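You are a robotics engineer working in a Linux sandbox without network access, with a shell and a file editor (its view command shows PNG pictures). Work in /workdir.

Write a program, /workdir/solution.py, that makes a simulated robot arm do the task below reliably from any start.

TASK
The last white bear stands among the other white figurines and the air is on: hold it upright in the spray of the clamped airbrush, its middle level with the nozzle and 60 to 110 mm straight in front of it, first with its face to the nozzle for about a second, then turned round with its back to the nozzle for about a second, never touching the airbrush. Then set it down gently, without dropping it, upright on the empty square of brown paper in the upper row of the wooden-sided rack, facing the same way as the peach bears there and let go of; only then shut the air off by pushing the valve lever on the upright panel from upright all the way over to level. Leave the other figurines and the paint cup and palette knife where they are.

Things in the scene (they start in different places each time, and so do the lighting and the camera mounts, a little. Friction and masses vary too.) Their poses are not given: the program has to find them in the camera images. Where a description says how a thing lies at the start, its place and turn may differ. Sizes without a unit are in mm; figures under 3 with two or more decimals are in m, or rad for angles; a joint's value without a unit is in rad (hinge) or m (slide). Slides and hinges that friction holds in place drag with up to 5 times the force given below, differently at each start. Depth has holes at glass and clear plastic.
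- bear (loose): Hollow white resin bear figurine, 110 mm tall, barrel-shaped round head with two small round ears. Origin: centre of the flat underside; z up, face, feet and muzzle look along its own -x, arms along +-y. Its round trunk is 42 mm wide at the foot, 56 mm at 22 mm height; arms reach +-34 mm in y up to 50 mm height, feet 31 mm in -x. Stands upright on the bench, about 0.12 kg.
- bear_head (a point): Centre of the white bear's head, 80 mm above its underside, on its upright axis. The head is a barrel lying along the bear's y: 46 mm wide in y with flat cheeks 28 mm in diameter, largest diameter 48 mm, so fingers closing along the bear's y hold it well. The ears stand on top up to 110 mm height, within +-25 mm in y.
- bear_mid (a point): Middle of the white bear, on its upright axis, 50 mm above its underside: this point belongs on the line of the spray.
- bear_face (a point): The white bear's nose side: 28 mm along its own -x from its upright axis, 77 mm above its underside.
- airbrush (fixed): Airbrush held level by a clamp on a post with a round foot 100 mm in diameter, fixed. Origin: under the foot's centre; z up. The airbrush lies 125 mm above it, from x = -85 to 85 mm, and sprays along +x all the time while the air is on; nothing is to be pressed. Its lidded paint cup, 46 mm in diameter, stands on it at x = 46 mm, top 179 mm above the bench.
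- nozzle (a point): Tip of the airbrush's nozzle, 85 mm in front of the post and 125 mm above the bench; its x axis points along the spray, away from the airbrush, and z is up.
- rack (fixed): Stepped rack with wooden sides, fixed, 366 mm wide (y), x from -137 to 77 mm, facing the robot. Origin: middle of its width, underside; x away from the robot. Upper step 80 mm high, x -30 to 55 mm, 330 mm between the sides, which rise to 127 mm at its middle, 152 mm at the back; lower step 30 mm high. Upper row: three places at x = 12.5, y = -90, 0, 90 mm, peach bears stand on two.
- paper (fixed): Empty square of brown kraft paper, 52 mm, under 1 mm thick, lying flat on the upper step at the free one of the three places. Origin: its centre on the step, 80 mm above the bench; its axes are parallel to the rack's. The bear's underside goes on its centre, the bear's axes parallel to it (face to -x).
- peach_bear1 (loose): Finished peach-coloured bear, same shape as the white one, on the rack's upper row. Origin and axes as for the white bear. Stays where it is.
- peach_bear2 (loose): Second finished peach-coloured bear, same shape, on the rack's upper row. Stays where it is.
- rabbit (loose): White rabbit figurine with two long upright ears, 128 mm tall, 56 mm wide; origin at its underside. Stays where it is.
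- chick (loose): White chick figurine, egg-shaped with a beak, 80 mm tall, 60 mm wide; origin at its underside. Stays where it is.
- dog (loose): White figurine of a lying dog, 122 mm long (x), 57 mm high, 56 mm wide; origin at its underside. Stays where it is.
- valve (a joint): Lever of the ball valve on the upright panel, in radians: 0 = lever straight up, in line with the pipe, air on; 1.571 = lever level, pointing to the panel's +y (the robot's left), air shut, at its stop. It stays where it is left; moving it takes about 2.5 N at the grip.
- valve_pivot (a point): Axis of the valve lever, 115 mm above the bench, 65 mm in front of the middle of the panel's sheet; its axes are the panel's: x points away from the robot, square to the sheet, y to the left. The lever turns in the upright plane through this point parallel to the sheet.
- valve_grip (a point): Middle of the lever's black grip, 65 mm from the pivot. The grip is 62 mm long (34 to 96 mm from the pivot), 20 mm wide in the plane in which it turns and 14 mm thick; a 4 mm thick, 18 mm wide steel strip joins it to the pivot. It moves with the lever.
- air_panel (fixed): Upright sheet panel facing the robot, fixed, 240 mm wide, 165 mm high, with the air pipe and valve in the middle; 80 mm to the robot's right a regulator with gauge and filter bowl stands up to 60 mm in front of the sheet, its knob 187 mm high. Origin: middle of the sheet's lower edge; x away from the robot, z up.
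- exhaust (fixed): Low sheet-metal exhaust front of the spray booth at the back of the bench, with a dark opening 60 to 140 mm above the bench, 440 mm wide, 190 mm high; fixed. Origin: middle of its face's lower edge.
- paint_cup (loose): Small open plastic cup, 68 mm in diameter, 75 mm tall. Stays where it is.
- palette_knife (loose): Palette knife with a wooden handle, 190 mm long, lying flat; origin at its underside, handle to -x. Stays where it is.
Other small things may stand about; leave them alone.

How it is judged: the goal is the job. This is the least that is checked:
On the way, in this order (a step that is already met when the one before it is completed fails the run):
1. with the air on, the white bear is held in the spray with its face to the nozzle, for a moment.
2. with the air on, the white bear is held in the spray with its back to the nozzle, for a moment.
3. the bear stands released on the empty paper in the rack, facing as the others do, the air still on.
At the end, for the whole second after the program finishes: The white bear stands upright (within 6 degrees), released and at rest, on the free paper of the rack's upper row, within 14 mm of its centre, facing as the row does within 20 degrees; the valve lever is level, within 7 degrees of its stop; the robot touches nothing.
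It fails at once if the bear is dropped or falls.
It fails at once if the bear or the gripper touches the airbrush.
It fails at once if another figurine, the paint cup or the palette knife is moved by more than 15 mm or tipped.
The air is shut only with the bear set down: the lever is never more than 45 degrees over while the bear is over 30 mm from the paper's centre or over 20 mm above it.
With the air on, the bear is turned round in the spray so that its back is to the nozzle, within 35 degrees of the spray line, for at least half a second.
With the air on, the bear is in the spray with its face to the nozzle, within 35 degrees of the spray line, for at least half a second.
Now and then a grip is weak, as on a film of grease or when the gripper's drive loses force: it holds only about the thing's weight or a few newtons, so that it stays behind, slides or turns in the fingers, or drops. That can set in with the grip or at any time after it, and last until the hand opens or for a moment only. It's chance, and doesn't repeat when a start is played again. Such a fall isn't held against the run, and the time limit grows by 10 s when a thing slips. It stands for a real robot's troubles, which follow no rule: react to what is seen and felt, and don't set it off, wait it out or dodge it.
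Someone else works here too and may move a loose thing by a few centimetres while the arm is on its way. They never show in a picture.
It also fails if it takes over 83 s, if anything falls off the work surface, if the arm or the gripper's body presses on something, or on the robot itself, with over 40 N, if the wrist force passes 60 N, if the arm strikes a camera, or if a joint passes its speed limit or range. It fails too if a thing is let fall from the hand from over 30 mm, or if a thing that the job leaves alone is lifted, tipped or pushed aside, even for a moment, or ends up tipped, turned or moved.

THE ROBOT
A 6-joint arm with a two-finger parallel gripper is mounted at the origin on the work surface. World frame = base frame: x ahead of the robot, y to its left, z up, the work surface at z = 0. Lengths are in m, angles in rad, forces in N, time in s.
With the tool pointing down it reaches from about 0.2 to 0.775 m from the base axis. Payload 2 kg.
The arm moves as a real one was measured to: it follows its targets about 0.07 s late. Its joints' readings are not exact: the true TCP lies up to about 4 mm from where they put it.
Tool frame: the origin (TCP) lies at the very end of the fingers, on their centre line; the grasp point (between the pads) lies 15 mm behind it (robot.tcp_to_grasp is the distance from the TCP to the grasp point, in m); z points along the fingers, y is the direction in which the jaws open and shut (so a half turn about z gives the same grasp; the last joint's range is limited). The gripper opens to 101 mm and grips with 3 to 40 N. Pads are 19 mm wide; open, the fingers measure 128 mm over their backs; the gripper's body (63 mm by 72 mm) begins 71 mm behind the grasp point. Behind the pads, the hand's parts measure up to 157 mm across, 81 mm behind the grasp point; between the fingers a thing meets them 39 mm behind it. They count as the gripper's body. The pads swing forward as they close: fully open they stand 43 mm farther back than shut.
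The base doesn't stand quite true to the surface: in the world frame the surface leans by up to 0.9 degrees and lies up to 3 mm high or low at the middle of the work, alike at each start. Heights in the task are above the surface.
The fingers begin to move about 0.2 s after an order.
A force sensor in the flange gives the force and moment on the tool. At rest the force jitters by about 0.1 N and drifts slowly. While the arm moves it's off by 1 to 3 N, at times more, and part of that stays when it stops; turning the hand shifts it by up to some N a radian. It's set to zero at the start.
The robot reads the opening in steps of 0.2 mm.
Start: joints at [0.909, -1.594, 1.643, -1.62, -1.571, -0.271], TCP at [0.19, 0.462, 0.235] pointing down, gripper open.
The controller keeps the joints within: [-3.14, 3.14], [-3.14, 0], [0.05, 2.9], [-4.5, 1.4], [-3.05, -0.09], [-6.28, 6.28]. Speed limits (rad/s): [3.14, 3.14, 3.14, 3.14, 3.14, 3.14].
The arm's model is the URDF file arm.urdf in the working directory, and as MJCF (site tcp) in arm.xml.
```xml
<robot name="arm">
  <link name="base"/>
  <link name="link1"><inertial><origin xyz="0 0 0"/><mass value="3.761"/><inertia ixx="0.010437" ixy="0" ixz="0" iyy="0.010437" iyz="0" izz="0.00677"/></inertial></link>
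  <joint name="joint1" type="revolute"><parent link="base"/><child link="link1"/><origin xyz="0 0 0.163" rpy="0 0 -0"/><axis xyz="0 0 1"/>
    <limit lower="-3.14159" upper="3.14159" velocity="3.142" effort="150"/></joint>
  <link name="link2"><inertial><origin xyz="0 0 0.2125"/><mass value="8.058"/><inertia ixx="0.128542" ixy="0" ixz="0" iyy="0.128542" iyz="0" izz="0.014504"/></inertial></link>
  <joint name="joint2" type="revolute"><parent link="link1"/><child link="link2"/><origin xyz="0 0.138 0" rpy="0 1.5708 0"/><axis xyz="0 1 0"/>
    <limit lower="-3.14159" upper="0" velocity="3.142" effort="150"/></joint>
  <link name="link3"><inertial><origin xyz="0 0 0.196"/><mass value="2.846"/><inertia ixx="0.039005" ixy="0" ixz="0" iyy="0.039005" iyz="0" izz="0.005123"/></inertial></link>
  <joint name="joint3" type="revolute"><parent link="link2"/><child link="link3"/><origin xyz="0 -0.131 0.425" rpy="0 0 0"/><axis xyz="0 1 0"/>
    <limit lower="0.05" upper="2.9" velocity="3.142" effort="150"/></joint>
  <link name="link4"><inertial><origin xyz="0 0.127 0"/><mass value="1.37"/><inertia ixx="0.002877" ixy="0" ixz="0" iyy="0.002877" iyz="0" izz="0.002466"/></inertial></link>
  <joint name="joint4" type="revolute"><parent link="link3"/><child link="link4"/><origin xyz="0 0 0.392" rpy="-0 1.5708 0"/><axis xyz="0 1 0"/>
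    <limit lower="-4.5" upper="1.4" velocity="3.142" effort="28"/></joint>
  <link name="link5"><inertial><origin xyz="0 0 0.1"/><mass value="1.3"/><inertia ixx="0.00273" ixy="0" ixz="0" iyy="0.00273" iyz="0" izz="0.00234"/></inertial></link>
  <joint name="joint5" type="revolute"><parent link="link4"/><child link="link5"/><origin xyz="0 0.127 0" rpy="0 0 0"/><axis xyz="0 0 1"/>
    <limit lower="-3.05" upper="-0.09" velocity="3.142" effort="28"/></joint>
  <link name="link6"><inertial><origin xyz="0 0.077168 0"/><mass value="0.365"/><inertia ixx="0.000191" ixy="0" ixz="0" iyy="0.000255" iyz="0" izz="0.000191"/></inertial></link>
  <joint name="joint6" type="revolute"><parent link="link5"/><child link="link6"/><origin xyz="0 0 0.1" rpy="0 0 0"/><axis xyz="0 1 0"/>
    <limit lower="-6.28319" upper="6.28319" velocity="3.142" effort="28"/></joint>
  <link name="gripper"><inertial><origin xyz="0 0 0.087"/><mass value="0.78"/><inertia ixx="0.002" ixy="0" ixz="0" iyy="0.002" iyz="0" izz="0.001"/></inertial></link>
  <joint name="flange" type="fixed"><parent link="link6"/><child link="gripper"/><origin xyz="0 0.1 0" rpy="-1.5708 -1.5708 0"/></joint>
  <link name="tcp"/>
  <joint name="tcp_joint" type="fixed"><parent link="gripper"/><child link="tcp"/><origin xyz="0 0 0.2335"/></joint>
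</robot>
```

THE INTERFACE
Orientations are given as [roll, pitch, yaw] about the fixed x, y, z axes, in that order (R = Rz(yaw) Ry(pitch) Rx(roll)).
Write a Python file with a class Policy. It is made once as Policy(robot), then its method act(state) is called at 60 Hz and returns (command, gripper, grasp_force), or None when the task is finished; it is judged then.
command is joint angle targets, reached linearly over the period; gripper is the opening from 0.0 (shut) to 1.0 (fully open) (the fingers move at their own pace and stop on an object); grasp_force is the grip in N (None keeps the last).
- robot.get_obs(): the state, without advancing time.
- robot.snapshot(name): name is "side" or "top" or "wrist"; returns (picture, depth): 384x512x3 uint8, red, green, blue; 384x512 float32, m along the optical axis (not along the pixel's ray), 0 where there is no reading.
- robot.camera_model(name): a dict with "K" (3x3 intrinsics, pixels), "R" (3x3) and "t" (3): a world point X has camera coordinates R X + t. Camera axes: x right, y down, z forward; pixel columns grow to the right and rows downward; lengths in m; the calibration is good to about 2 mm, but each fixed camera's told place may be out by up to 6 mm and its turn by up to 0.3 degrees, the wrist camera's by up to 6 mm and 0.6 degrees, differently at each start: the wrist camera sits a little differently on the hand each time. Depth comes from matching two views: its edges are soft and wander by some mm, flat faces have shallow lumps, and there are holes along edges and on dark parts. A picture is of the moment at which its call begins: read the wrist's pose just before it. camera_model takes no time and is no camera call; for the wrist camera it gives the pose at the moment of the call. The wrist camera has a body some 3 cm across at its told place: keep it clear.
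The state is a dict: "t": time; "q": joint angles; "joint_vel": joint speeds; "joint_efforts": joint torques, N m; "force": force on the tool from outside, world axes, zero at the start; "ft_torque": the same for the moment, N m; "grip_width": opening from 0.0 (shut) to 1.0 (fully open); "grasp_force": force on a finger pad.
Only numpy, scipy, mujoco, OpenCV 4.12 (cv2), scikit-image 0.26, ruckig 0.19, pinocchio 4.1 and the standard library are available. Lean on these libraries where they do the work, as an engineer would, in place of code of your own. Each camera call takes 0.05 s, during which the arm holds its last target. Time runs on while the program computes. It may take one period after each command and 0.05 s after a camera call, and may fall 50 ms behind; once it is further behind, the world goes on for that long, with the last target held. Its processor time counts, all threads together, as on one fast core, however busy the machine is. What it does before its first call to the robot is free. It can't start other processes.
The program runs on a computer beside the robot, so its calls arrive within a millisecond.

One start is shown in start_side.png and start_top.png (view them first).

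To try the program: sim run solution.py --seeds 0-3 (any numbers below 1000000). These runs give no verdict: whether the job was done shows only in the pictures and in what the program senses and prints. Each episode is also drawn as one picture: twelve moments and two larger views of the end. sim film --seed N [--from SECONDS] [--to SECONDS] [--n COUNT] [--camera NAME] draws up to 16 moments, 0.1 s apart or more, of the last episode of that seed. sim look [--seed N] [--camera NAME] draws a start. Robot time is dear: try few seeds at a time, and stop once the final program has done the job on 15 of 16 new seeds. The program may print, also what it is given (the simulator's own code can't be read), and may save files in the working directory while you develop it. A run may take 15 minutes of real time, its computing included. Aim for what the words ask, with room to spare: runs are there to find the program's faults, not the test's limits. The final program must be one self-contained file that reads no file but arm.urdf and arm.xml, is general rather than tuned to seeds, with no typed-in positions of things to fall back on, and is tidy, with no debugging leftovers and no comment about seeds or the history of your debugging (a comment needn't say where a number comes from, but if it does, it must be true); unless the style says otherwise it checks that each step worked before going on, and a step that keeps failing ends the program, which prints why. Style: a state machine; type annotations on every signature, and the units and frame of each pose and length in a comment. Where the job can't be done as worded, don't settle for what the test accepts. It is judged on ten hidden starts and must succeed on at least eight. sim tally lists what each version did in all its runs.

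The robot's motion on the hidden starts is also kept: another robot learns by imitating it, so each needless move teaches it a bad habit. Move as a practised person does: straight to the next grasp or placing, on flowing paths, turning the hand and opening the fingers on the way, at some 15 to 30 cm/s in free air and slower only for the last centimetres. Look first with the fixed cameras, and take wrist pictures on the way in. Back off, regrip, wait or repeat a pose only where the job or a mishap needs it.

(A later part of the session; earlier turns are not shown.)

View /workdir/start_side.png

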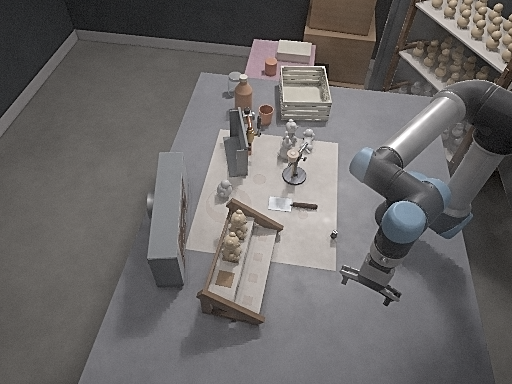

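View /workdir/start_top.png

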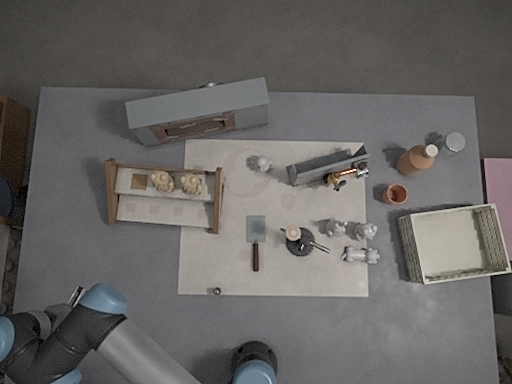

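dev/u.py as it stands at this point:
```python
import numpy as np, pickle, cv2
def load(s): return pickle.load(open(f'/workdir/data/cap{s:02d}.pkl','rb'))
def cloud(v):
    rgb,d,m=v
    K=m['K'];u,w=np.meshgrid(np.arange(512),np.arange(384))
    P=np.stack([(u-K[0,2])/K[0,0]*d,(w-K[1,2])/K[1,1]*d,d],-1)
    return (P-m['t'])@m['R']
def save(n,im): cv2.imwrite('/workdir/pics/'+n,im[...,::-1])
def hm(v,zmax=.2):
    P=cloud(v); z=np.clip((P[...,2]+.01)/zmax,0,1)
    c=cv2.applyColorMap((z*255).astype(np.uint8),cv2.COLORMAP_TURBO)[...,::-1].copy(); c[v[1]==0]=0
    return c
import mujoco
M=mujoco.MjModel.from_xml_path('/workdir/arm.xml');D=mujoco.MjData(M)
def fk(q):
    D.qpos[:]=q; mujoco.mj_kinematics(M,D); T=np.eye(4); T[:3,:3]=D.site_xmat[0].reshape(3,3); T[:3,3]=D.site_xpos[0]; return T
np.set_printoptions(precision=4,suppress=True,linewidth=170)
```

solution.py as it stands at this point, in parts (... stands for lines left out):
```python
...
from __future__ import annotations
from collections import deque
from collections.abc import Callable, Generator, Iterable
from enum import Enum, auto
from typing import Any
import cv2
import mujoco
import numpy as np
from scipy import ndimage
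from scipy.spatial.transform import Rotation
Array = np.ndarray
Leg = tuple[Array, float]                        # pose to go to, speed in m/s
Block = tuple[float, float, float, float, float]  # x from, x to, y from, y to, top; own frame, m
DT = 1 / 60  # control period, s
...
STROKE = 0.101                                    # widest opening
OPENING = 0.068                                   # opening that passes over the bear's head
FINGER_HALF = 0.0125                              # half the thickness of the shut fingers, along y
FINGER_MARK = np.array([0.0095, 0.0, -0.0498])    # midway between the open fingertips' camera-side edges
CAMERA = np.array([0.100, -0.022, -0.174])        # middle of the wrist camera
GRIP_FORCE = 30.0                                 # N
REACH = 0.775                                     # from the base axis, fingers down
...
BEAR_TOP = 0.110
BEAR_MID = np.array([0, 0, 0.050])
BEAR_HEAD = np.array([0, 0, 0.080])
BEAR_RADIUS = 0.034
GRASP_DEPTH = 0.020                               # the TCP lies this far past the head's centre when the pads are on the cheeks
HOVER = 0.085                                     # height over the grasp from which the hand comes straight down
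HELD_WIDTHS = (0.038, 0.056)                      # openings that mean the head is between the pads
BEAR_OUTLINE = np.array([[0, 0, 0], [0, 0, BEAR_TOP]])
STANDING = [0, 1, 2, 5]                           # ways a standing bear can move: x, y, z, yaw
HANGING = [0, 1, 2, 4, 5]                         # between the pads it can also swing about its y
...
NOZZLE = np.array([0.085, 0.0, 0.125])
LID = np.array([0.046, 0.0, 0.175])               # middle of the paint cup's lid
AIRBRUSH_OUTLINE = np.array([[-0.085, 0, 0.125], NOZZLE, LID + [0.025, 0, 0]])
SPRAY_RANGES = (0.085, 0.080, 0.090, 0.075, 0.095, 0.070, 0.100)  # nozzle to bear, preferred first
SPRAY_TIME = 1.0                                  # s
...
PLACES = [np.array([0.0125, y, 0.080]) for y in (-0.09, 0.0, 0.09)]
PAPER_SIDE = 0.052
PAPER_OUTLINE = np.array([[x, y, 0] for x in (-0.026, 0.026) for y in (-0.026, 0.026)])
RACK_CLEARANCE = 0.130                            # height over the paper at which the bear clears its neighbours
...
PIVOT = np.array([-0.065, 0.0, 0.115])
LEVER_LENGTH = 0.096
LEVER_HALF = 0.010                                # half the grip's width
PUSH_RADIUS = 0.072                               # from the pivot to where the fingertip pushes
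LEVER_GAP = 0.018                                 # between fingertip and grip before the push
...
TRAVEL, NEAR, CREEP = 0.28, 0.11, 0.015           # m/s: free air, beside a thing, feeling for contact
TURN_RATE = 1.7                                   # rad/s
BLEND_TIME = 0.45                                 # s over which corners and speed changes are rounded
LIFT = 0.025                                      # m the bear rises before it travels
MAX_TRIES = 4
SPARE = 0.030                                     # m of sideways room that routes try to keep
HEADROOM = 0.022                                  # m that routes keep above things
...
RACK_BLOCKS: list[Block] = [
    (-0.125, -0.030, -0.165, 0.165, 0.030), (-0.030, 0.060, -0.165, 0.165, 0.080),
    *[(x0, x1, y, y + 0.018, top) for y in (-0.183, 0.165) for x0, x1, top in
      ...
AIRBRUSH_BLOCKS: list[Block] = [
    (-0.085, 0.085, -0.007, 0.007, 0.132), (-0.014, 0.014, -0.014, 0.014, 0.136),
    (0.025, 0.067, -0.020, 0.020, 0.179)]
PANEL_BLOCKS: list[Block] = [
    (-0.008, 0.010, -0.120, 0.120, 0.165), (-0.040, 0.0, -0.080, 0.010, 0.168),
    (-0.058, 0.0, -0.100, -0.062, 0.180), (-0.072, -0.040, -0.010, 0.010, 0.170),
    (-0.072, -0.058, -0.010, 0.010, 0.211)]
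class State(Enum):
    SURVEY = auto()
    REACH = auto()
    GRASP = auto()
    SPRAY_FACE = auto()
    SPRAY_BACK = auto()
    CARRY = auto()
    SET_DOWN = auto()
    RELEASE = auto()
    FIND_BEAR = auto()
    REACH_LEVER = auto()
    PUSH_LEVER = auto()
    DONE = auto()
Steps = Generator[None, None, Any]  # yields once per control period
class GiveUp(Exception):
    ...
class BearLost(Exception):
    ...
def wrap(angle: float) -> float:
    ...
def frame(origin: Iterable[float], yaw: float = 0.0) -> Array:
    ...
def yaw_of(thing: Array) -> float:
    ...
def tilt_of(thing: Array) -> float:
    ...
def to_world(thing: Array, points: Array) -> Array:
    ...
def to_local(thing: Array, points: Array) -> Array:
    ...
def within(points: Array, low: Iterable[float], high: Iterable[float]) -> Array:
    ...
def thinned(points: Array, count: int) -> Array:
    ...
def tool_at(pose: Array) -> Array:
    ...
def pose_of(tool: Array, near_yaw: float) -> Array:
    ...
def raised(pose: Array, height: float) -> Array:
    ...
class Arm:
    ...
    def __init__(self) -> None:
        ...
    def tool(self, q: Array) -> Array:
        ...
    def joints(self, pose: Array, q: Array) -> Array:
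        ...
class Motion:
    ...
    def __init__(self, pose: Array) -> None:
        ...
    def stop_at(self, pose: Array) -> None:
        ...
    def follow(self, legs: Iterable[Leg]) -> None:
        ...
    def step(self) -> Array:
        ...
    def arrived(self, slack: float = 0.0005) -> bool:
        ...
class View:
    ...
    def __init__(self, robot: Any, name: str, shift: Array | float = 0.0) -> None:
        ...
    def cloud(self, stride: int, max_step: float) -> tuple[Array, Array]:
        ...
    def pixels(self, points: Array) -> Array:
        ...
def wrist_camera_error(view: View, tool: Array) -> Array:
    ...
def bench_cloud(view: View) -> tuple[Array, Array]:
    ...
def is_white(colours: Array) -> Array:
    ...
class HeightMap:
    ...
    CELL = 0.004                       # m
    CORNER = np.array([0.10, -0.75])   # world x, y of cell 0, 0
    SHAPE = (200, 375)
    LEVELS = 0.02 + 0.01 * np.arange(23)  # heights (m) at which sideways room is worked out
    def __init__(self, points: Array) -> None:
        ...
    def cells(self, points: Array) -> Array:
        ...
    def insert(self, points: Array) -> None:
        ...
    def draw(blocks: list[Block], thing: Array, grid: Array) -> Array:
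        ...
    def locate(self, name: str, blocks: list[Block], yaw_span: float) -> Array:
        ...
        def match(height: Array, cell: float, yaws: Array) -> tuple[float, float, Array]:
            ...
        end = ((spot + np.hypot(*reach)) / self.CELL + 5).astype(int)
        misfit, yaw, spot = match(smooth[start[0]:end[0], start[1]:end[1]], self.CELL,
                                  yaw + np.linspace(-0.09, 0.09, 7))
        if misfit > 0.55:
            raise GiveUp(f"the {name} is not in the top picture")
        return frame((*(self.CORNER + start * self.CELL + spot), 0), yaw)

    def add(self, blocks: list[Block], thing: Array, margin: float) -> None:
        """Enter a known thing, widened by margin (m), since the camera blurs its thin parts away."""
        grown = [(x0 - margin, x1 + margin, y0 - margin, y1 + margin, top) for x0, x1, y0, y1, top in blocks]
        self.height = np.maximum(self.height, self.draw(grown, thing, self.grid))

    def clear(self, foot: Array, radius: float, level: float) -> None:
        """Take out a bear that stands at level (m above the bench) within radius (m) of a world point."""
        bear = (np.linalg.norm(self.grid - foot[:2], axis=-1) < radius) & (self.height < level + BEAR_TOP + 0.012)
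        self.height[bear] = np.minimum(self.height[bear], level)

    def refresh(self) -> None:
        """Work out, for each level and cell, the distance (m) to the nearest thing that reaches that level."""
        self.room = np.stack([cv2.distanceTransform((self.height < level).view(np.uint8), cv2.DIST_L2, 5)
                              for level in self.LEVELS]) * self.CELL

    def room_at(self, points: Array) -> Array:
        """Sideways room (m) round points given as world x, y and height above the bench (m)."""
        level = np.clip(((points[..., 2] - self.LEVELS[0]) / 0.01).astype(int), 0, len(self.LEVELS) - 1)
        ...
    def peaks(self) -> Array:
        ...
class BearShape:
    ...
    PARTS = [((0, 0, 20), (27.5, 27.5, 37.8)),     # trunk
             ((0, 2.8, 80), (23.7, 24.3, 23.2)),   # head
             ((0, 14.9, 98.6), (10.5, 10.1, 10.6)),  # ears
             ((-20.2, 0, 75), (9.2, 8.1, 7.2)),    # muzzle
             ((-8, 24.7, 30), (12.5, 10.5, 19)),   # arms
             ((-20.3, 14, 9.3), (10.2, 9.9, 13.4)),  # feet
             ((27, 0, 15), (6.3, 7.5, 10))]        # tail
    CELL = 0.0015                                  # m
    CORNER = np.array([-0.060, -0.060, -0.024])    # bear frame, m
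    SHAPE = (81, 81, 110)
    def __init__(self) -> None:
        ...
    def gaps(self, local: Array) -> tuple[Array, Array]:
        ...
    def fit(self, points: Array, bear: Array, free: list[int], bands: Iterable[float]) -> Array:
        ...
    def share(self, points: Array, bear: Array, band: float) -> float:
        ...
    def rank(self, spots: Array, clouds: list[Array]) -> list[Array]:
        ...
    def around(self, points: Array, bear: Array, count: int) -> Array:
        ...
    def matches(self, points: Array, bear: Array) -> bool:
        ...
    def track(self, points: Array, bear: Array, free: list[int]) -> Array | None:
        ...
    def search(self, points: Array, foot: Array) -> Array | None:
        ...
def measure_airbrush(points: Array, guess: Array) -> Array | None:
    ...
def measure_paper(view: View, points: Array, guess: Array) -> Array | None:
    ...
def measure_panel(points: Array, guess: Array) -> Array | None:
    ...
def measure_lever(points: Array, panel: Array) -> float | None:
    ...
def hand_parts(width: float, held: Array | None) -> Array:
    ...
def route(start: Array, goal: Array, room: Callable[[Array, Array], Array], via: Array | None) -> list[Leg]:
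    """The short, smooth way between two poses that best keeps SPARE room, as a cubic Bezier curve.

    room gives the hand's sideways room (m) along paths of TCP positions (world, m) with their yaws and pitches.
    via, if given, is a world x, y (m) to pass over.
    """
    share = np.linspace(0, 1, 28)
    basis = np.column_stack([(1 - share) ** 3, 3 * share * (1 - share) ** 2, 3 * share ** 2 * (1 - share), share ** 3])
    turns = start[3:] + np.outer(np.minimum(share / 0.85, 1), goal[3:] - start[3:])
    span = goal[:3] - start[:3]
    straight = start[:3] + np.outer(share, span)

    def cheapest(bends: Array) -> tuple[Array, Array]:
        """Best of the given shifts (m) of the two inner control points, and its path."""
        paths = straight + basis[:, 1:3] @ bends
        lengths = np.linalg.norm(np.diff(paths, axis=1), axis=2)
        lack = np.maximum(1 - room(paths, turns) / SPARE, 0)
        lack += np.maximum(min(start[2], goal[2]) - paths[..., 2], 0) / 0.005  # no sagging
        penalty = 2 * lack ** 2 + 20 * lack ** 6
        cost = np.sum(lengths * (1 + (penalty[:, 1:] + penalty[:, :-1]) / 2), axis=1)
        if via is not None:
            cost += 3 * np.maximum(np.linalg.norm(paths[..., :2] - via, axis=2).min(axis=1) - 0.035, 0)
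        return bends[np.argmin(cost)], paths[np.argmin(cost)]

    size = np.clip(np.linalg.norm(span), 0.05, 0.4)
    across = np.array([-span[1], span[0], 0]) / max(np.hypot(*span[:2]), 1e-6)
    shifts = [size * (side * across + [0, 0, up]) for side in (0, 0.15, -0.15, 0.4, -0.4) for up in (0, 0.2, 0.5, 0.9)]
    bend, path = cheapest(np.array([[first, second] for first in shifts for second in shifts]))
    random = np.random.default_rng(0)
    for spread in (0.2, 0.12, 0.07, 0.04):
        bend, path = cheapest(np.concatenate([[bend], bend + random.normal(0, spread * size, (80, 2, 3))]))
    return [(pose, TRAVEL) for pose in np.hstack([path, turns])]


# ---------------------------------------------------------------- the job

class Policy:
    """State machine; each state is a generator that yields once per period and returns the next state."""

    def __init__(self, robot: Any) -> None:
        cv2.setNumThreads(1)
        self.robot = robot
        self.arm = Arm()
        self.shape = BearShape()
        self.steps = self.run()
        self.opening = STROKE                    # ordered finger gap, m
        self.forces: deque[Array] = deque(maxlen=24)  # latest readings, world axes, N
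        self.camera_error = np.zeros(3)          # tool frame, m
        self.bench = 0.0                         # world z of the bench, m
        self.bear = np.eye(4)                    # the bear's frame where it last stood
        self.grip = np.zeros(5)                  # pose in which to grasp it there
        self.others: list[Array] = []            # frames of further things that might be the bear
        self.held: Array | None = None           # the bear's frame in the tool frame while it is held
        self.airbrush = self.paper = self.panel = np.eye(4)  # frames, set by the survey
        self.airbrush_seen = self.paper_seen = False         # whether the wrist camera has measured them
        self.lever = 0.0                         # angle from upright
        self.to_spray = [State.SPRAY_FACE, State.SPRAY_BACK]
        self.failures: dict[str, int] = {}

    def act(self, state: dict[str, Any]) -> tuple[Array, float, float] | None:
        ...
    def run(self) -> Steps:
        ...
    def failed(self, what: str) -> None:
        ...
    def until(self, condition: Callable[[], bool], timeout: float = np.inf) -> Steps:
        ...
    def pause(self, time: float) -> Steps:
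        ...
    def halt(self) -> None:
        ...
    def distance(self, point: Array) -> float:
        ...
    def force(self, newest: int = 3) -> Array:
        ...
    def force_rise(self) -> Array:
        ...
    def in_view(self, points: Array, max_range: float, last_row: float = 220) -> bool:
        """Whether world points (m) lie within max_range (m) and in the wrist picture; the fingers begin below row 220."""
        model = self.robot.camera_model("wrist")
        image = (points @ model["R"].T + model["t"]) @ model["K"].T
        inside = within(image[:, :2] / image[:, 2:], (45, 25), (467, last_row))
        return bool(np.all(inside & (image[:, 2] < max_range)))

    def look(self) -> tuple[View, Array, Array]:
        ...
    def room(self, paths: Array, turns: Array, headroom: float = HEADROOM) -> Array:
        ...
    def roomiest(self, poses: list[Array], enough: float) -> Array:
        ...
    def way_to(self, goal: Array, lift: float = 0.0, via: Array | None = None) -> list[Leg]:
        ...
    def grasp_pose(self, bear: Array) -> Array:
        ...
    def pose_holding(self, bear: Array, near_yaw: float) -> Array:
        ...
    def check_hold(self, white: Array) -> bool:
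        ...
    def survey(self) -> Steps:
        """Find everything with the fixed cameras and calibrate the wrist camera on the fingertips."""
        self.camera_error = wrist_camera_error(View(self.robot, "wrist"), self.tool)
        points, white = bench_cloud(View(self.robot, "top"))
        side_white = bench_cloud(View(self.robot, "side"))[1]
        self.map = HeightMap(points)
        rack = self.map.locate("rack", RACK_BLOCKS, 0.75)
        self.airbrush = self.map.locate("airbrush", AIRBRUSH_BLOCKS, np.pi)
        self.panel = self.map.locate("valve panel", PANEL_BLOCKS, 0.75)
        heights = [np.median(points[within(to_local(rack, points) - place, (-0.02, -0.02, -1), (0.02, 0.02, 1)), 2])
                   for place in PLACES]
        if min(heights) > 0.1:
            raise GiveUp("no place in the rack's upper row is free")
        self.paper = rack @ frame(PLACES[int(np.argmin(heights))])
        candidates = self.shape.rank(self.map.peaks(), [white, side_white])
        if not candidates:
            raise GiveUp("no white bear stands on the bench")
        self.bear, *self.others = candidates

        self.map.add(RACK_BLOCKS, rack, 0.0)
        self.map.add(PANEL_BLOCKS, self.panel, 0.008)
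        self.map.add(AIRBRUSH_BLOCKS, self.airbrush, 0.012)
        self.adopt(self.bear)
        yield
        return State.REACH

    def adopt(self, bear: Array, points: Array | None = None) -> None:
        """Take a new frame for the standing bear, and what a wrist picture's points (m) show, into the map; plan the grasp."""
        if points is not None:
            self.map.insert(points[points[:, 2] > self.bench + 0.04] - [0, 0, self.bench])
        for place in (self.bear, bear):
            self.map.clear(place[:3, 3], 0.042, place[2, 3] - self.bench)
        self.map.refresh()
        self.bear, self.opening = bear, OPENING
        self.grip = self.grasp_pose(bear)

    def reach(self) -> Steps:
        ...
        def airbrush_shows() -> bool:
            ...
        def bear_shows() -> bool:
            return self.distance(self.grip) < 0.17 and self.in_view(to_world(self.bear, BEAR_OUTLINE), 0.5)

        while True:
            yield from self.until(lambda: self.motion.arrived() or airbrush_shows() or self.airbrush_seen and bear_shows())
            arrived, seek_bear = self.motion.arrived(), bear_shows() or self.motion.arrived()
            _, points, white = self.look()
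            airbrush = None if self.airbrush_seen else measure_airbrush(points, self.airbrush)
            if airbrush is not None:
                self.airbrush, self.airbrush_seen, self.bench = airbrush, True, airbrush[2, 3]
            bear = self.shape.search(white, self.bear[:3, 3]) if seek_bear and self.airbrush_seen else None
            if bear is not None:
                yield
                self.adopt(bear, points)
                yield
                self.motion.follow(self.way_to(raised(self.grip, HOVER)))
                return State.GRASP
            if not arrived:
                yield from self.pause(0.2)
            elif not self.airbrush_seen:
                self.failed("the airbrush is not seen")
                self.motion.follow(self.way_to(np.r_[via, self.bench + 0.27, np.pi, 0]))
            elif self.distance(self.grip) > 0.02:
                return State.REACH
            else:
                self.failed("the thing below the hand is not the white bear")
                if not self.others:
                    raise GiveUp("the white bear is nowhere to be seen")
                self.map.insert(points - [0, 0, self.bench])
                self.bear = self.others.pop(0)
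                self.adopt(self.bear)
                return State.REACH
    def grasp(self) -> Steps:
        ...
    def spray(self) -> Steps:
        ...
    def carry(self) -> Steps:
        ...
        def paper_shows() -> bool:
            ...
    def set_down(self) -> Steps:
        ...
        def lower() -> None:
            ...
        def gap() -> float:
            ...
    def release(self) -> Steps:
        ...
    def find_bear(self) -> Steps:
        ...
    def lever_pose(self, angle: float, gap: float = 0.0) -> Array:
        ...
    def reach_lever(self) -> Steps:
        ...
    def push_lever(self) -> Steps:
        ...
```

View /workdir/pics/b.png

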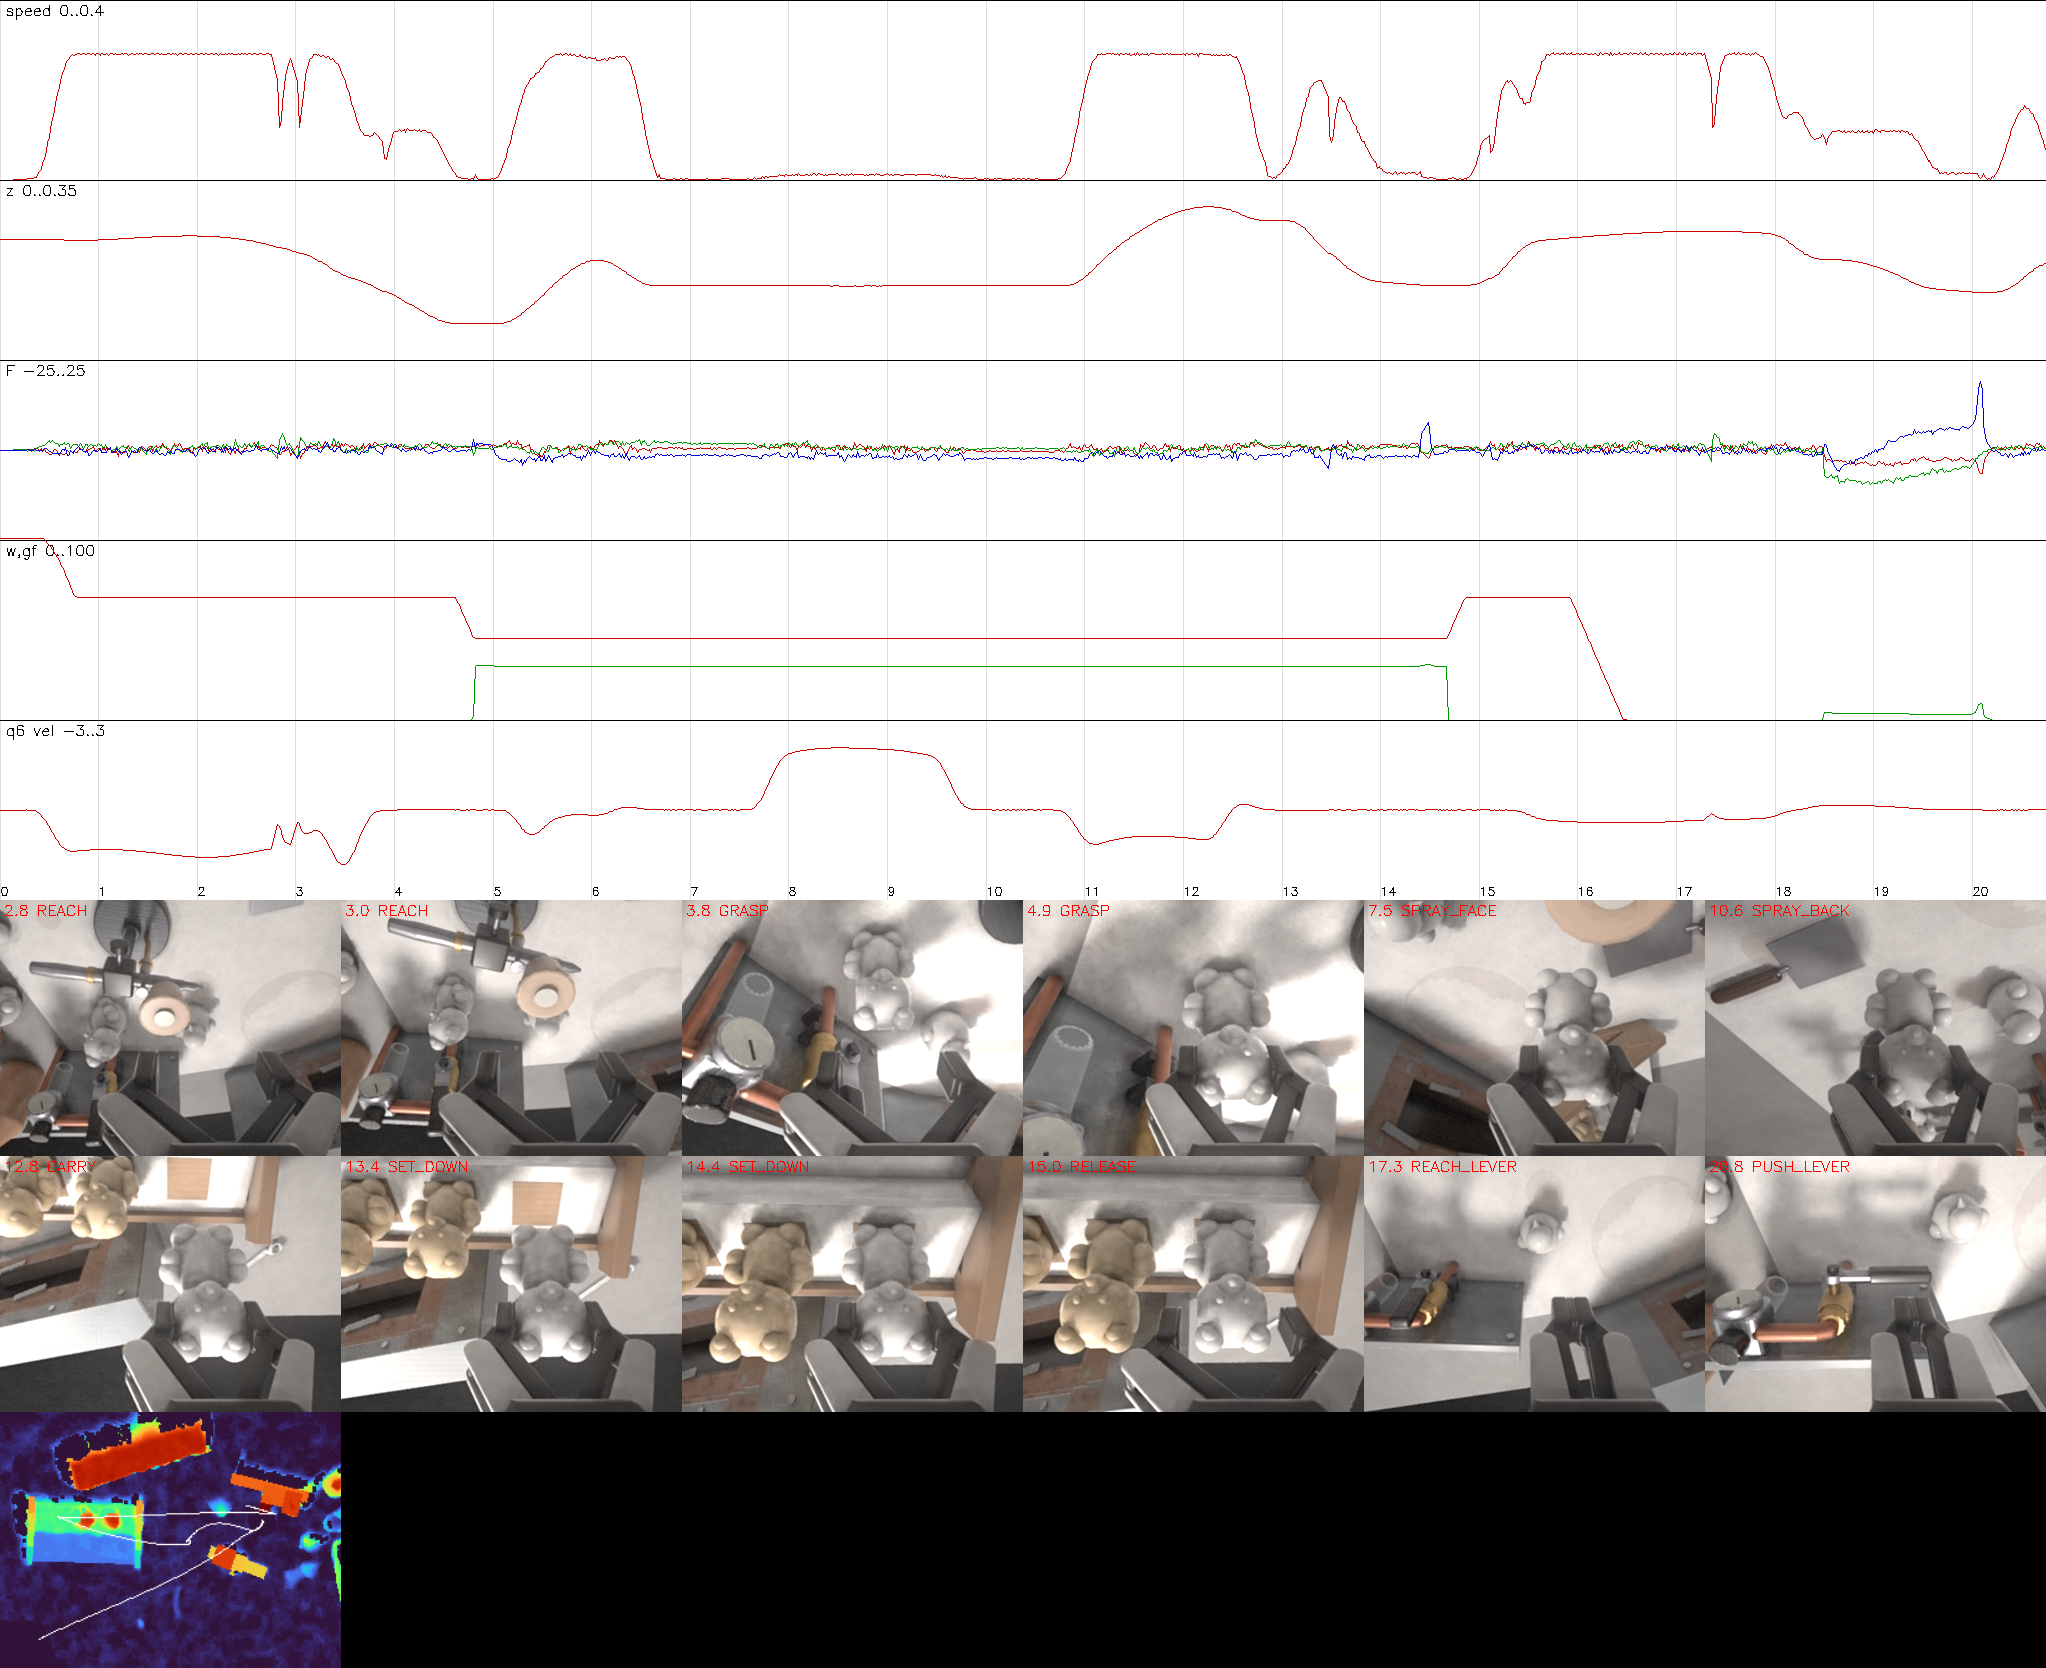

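```bash
cd /workdir; python - <<'E'
exec(open('/dev/stdin').read()) if 0 else None
open('dev/ed.py','w').write('''
t=open('/workdir/solution.py').read()
def rep(a,b):
    global t
    assert t.count(a)==1,(t.count(a),a)
    t=t.replace(a,b)
def cut(a,b,new):
    global t
    assert t.count(a)==1,(t.count(a),a)
    i=t.index(a);j=t.index(b,i) if b else len(t)
    t=t[:i]+new+t[j:]
def done(): open('/workdir/solution.py','w').write(t)
''')
exec(open('dev/ed.py').read())
cut("    def add(self, blocks","    def clear(","")
rep('''    def refresh(self) -> None:
        """Work out, for each level and cell, the distance (m) to the nearest thing that reaches that level."""
        self.room = np.stack([cv2.distanceTransform((self.height < level)''','''    def refresh(self, things: list[tuple[list[Block], Array, float]]) -> None:
        """Work out, for each level and cell, the distance (m) to the nearest thing that reaches that level.

        The cameras blur thin parts away, so known things are added as their blocks, frame and a margin (m).
        """
        height = self.height.copy()
        for blocks, thing, margin in things:
            grown = [(x0 - margin, x1 + margin, y0 - margin, y1 + margin, top) for x0, x1, y0, y1, top in blocks]
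            row, col = self.cells(thing[:3, 3])
            near = np.s_[max(row - 60, 0):row + 60, max(col - 60, 0):col + 60]
            height[near] = np.maximum(height[near], self.draw(grown, thing, self.grid[near]))
        self.room = np.stack([cv2.distanceTransform((height < level)''')
cut("        self.map.add(RACK_BLOCKS","        self.adopt(self.bear)\n        yield\n","")
rep("self.map.refresh()","self.map.refresh([(RACK_BLOCKS, self.rack, 0.0), (PANEL_BLOCKS, self.panel, 0.006), (AIRBRUSH_BLOCKS, self.airbrush, 0.008)])")
rep('''        rack = self.map.locate("rack"''','''        rack = self.rack = self.map.locate("rack"''')
rep("self.airbrush = self.paper = self.panel = np.eye(4)  #","self.airbrush = self.rack = self.paper = self.panel = np.eye(4)  #")
rep("(45, 25), (467, last_row)","(35, 15), (477, last_row)")
rep("BEAR_OUTLINE), 0.5)","BEAR_OUTLINE), 0.5, 245)")
cut("    share = np.linspace(0, 1, 28)","# ---------------------------------------------------------------- the job",'''    share = np.linspace(0, 1, 30)
    basis = np.column_stack([4 * share * (1 - share) ** 3, 6 * (share * (1 - share)) ** 2, 4 * share ** 3 * (1 - share)])
    turns = start[3:] + np.outer(np.minimum(share / 0.85, 1), goal[3:] - start[3:])
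    span = goal[:3] - start[:3]
    straight = start[:3] + np.outer(share, span)

    def costs(bends: Array) -> Array:
        """Length (m) plus penalties of the curves with these shifts (m) of their three inner control points."""
        paths = straight + basis @ bends
        lengths = np.linalg.norm(np.diff(paths, axis=1), axis=2)
        lack = np.maximum(1 - room(paths, turns) / SPARE, 0)
        lack += np.maximum(min(start[2], goal[2]) - paths[..., 2], 0) / 0.005  # no sagging
        penalty = 2 * lack ** 2 + 30 * lack ** 5
        cost = np.sum(lengths * (1 + (penalty[:, 1:] + penalty[:, :-1]) / 2), axis=1)
        cost += 1.5 * np.sum(np.diff(bends, axis=1, prepend=0, append=0) ** 2, axis=(1, 2))  # no needless wiggles
        if via is not None:
            cost += 3 * np.maximum(np.linalg.norm(paths[..., :2] - via, axis=2).min(axis=1) - 0.035, 0)
        return cost

    # A coarse set of arcs, then rounds of small changes to the best few.
    size = np.clip(np.linalg.norm(span), 0.05, 0.4)
    across = np.array([-span[1], span[0], 0]) / max(np.hypot(*span[:2]), 1e-6)
    shifts = [size * (side * across + [0, 0, up]) for side in (0, 0.15, -0.15, 0.4, -0.4) for up in (0, 0.25, 0.6)]
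    bends = np.array([[first, 0.65 * (first + last), last] for first in shifts for last in shifts])
    random = np.random.default_rng(0)
    for spread in (0.2, 0.16, 0.12, 0.08, 0.05, 0.03):
        best = bends[np.argsort(costs(bends))[:5]]
        bends = np.concatenate([best, np.repeat(best, 20, axis=0) + random.normal(0, spread * size, (100, 3, 3))])
    path = straight + basis @ bends[np.argmin(costs(bends))]
    return [(pose, TRAVEL) for pose in np.hstack([path, turns])]


''')
rep("as a cubic Bezier curve","as a quartic Bezier curve")
done()
E
cd dev; cat > t2.py <<'E'
import sys,os,time;sys.path.insert(0,'/workdir');os.chdir('/workdir')
from u import *
import solution as S
class R:
    def __init__(s,d): s.d=d
    def camera_model(s,n): return s.d[n][2]
    def snapshot(s,n): return s.d[n][:2]
ims=[]
for s in range(16):
    d=load(s);p=S.Policy(R(d));p.act(d['state'])
    im=cv2.resize(cv2.applyColorMap((np.clip((p.map.room==0).sum(0)/20,0,1)*255).astype(np.uint8),cv2.COLORMAP_TURBO)[...,::-1],None,fx=2,fy=2)
    def show(L,tag):
        P=np.array([l[0] for l in L]);c=p.room(P[:,:3],P[:,3:]);cv2.polylines(im,[((P[:,:2]-[.1,-.75])/.002)[:,::-1].astype(np.int32)],False,(255,255,255));p.motion.stop_at(P[-1])
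        return '%s %.2f/%.2f z%.2f r[%d %d %d]'%(tag,np.linalg.norm(np.diff(P[:,:3],axis=0),axis=1).sum(),np.linalg.norm(P[0,:3]-P[-1,:3]),P[:,2].max(),c[0]*1e3,c[3:-2].min()*1e3,c[-1]*1e3)
    t=time.process_time()
    o=[show(p.way_to(S.raised(p.grip,S.HOVER),via=p.airbrush[:2,3]+[.035,0]),'reach')]
    p.motion.stop_at(p.grip);p.held=np.linalg.inv(S.tool_at(p.grip))@p.bear;p.width=.046;p.tool=S.tool_at(p.grip);p.phase=S.State.SPRAY_FACE
    next(p.spray());o+=[show(list(p.motion.legs),'spray')]
    b=S.tool_at(p.motion.lead)@p.held;o+=['d %.3f'%(S.to_local(p.airbrush,b[:3,3])[0]-.085)];p.motion.stop_at(p.pose_holding(b@S.frame((0,0,0),np.pi),np.pi))
    o+=[show(p.way_to(p.pose_holding(p.paper@S.frame((0,0,.13)),np.pi)),'carry')]
    print(s,*o,'lean',p.grip[4],round((time.process_time()-t)/3*1e3));ims.append(im[::-1,::-1][60:340,110:610])
save('a.png',np.vstack([np.hstack(ims[i*4:i*4+4]) for i in range(4)]))
E
OMP_NUM_THREADS=1 python t2.py
```

View /workdir/pics/a.png

```text
0 reach 0.72/0.71 z0.24 r[744 27 41] spray 0.35/0.33 z0.16 r[6 21 27] d 0.085 carry 0.37/0.28 z0.30 r[27 25 38] lean 0.0 18
1 reach 0.84/0.81 z0.26 r[760 27 28] spray 0.26/0.22 z0.16 r[9 21 44] d 0.085 carry 0.57/0.55 z0.30 r[44 29 39] lean 0.12 21
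2 reach 0.81/0.79 z0.27 r[704 27 20] spray 0.20/0.19 z0.15 r[8 15 43] d 0.085 carry 0.44/0.42 z0.29 r[43 31 34] lean 0.12 20
3 reach 0.87/0.86 z0.24 r[785 52 76] spray 0.53/0.50 z0.15 r[9 24 42] d 0.085 carry 0.36/0.33 z0.29 r[42 22 26] lean 0.0 25
4 reach 0.81/0.78 z0.24 r[790 30 12] spray 0.27/0.21 z0.17 r[23 20 19] d 0.070 carry 0.26/0.20 z0.28 r[19 21 34] lean 0.0 24
5 reach 0.79/0.78 z0.24 r[773 24 32] spray 0.33/0.30 z0.16 r[5 21 44] d 0.085 carry 0.43/0.39 z0.28 r[44 21 41] lean 0.0 17
6 reach 0.86/0.84 z0.25 r[830 28 56] spray 0.39/0.34 z0.19 r[8 22 43] d 0.085 carry 0.31/0.29 z0.27 r[43 22 34] lean 0.36 17
7 reach 0.82/0.80 z0.24 r[763 38 27] spray 0.39/0.35 z0.18 r[9 28 44] d 0.085 carry 0.27/0.26 z0.27 r[44 22 41] lean 0.0 17
8 reach 0.76/0.70 z0.27 r[799 25 60] spray 0.18/0.18 z0.14 r[8 21 43] d 0.085 carry 0.34/0.33 z0.27 r[43 25 34] lean 0.0 14
9 reach 0.79/0.75 z0.26 r[842 20 29] spray 0.26/0.19 z0.18 r[10 20 44] d 0.085 carry 0.54/0.51 z0.29 r[44 24 42] lean 0.0 18
10 reach 0.83/0.79 z0.28 r[755 24 51] spray 0.21/0.20 z0.14 r[9 21 41] d 0.085 carry 0.36/0.35 z0.27 r[41 26 35] lean 0.0 16
11 reach 0.79/0.77 z0.26 r[794 27 67] spray 0.27/0.26 z0.14 r[9 24 41] d 0.085 carry 0.46/0.42 z0.28 r[41 26 42] lean 0.0 17
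12 reach 0.84/0.83 z0.24 r[788 30 27] spray 0.34/0.30 z0.18 r[8 20 44] d 0.085 carry 0.40/0.37 z0.28 r[44 26 38] lean 0.0 14
13 reach 0.73/0.71 z0.24 r[817 20 43] spray 0.21/0.20 z0.14 r[35 20 44] d 0.085 carry 0.40/0.37 z0.29 r[44 18 34] lean 0.0 15
14 reach 0.83/0.81 z0.24 r[759 25 11] spray 0.31/0.25 z0.18 r[-5 11 44] d 0.085 carry 0.49/0.46 z0.28 r[44 24 47] lean 0.36 19
15 reach 0.82/0.80 z0.24 r[811 24 75] spray 0.31/0.28 z0.14 r[9 27 22] d 0.080 carry 0.25/0.23 z0.27 r[22 21 39] lean 0.0 21
```

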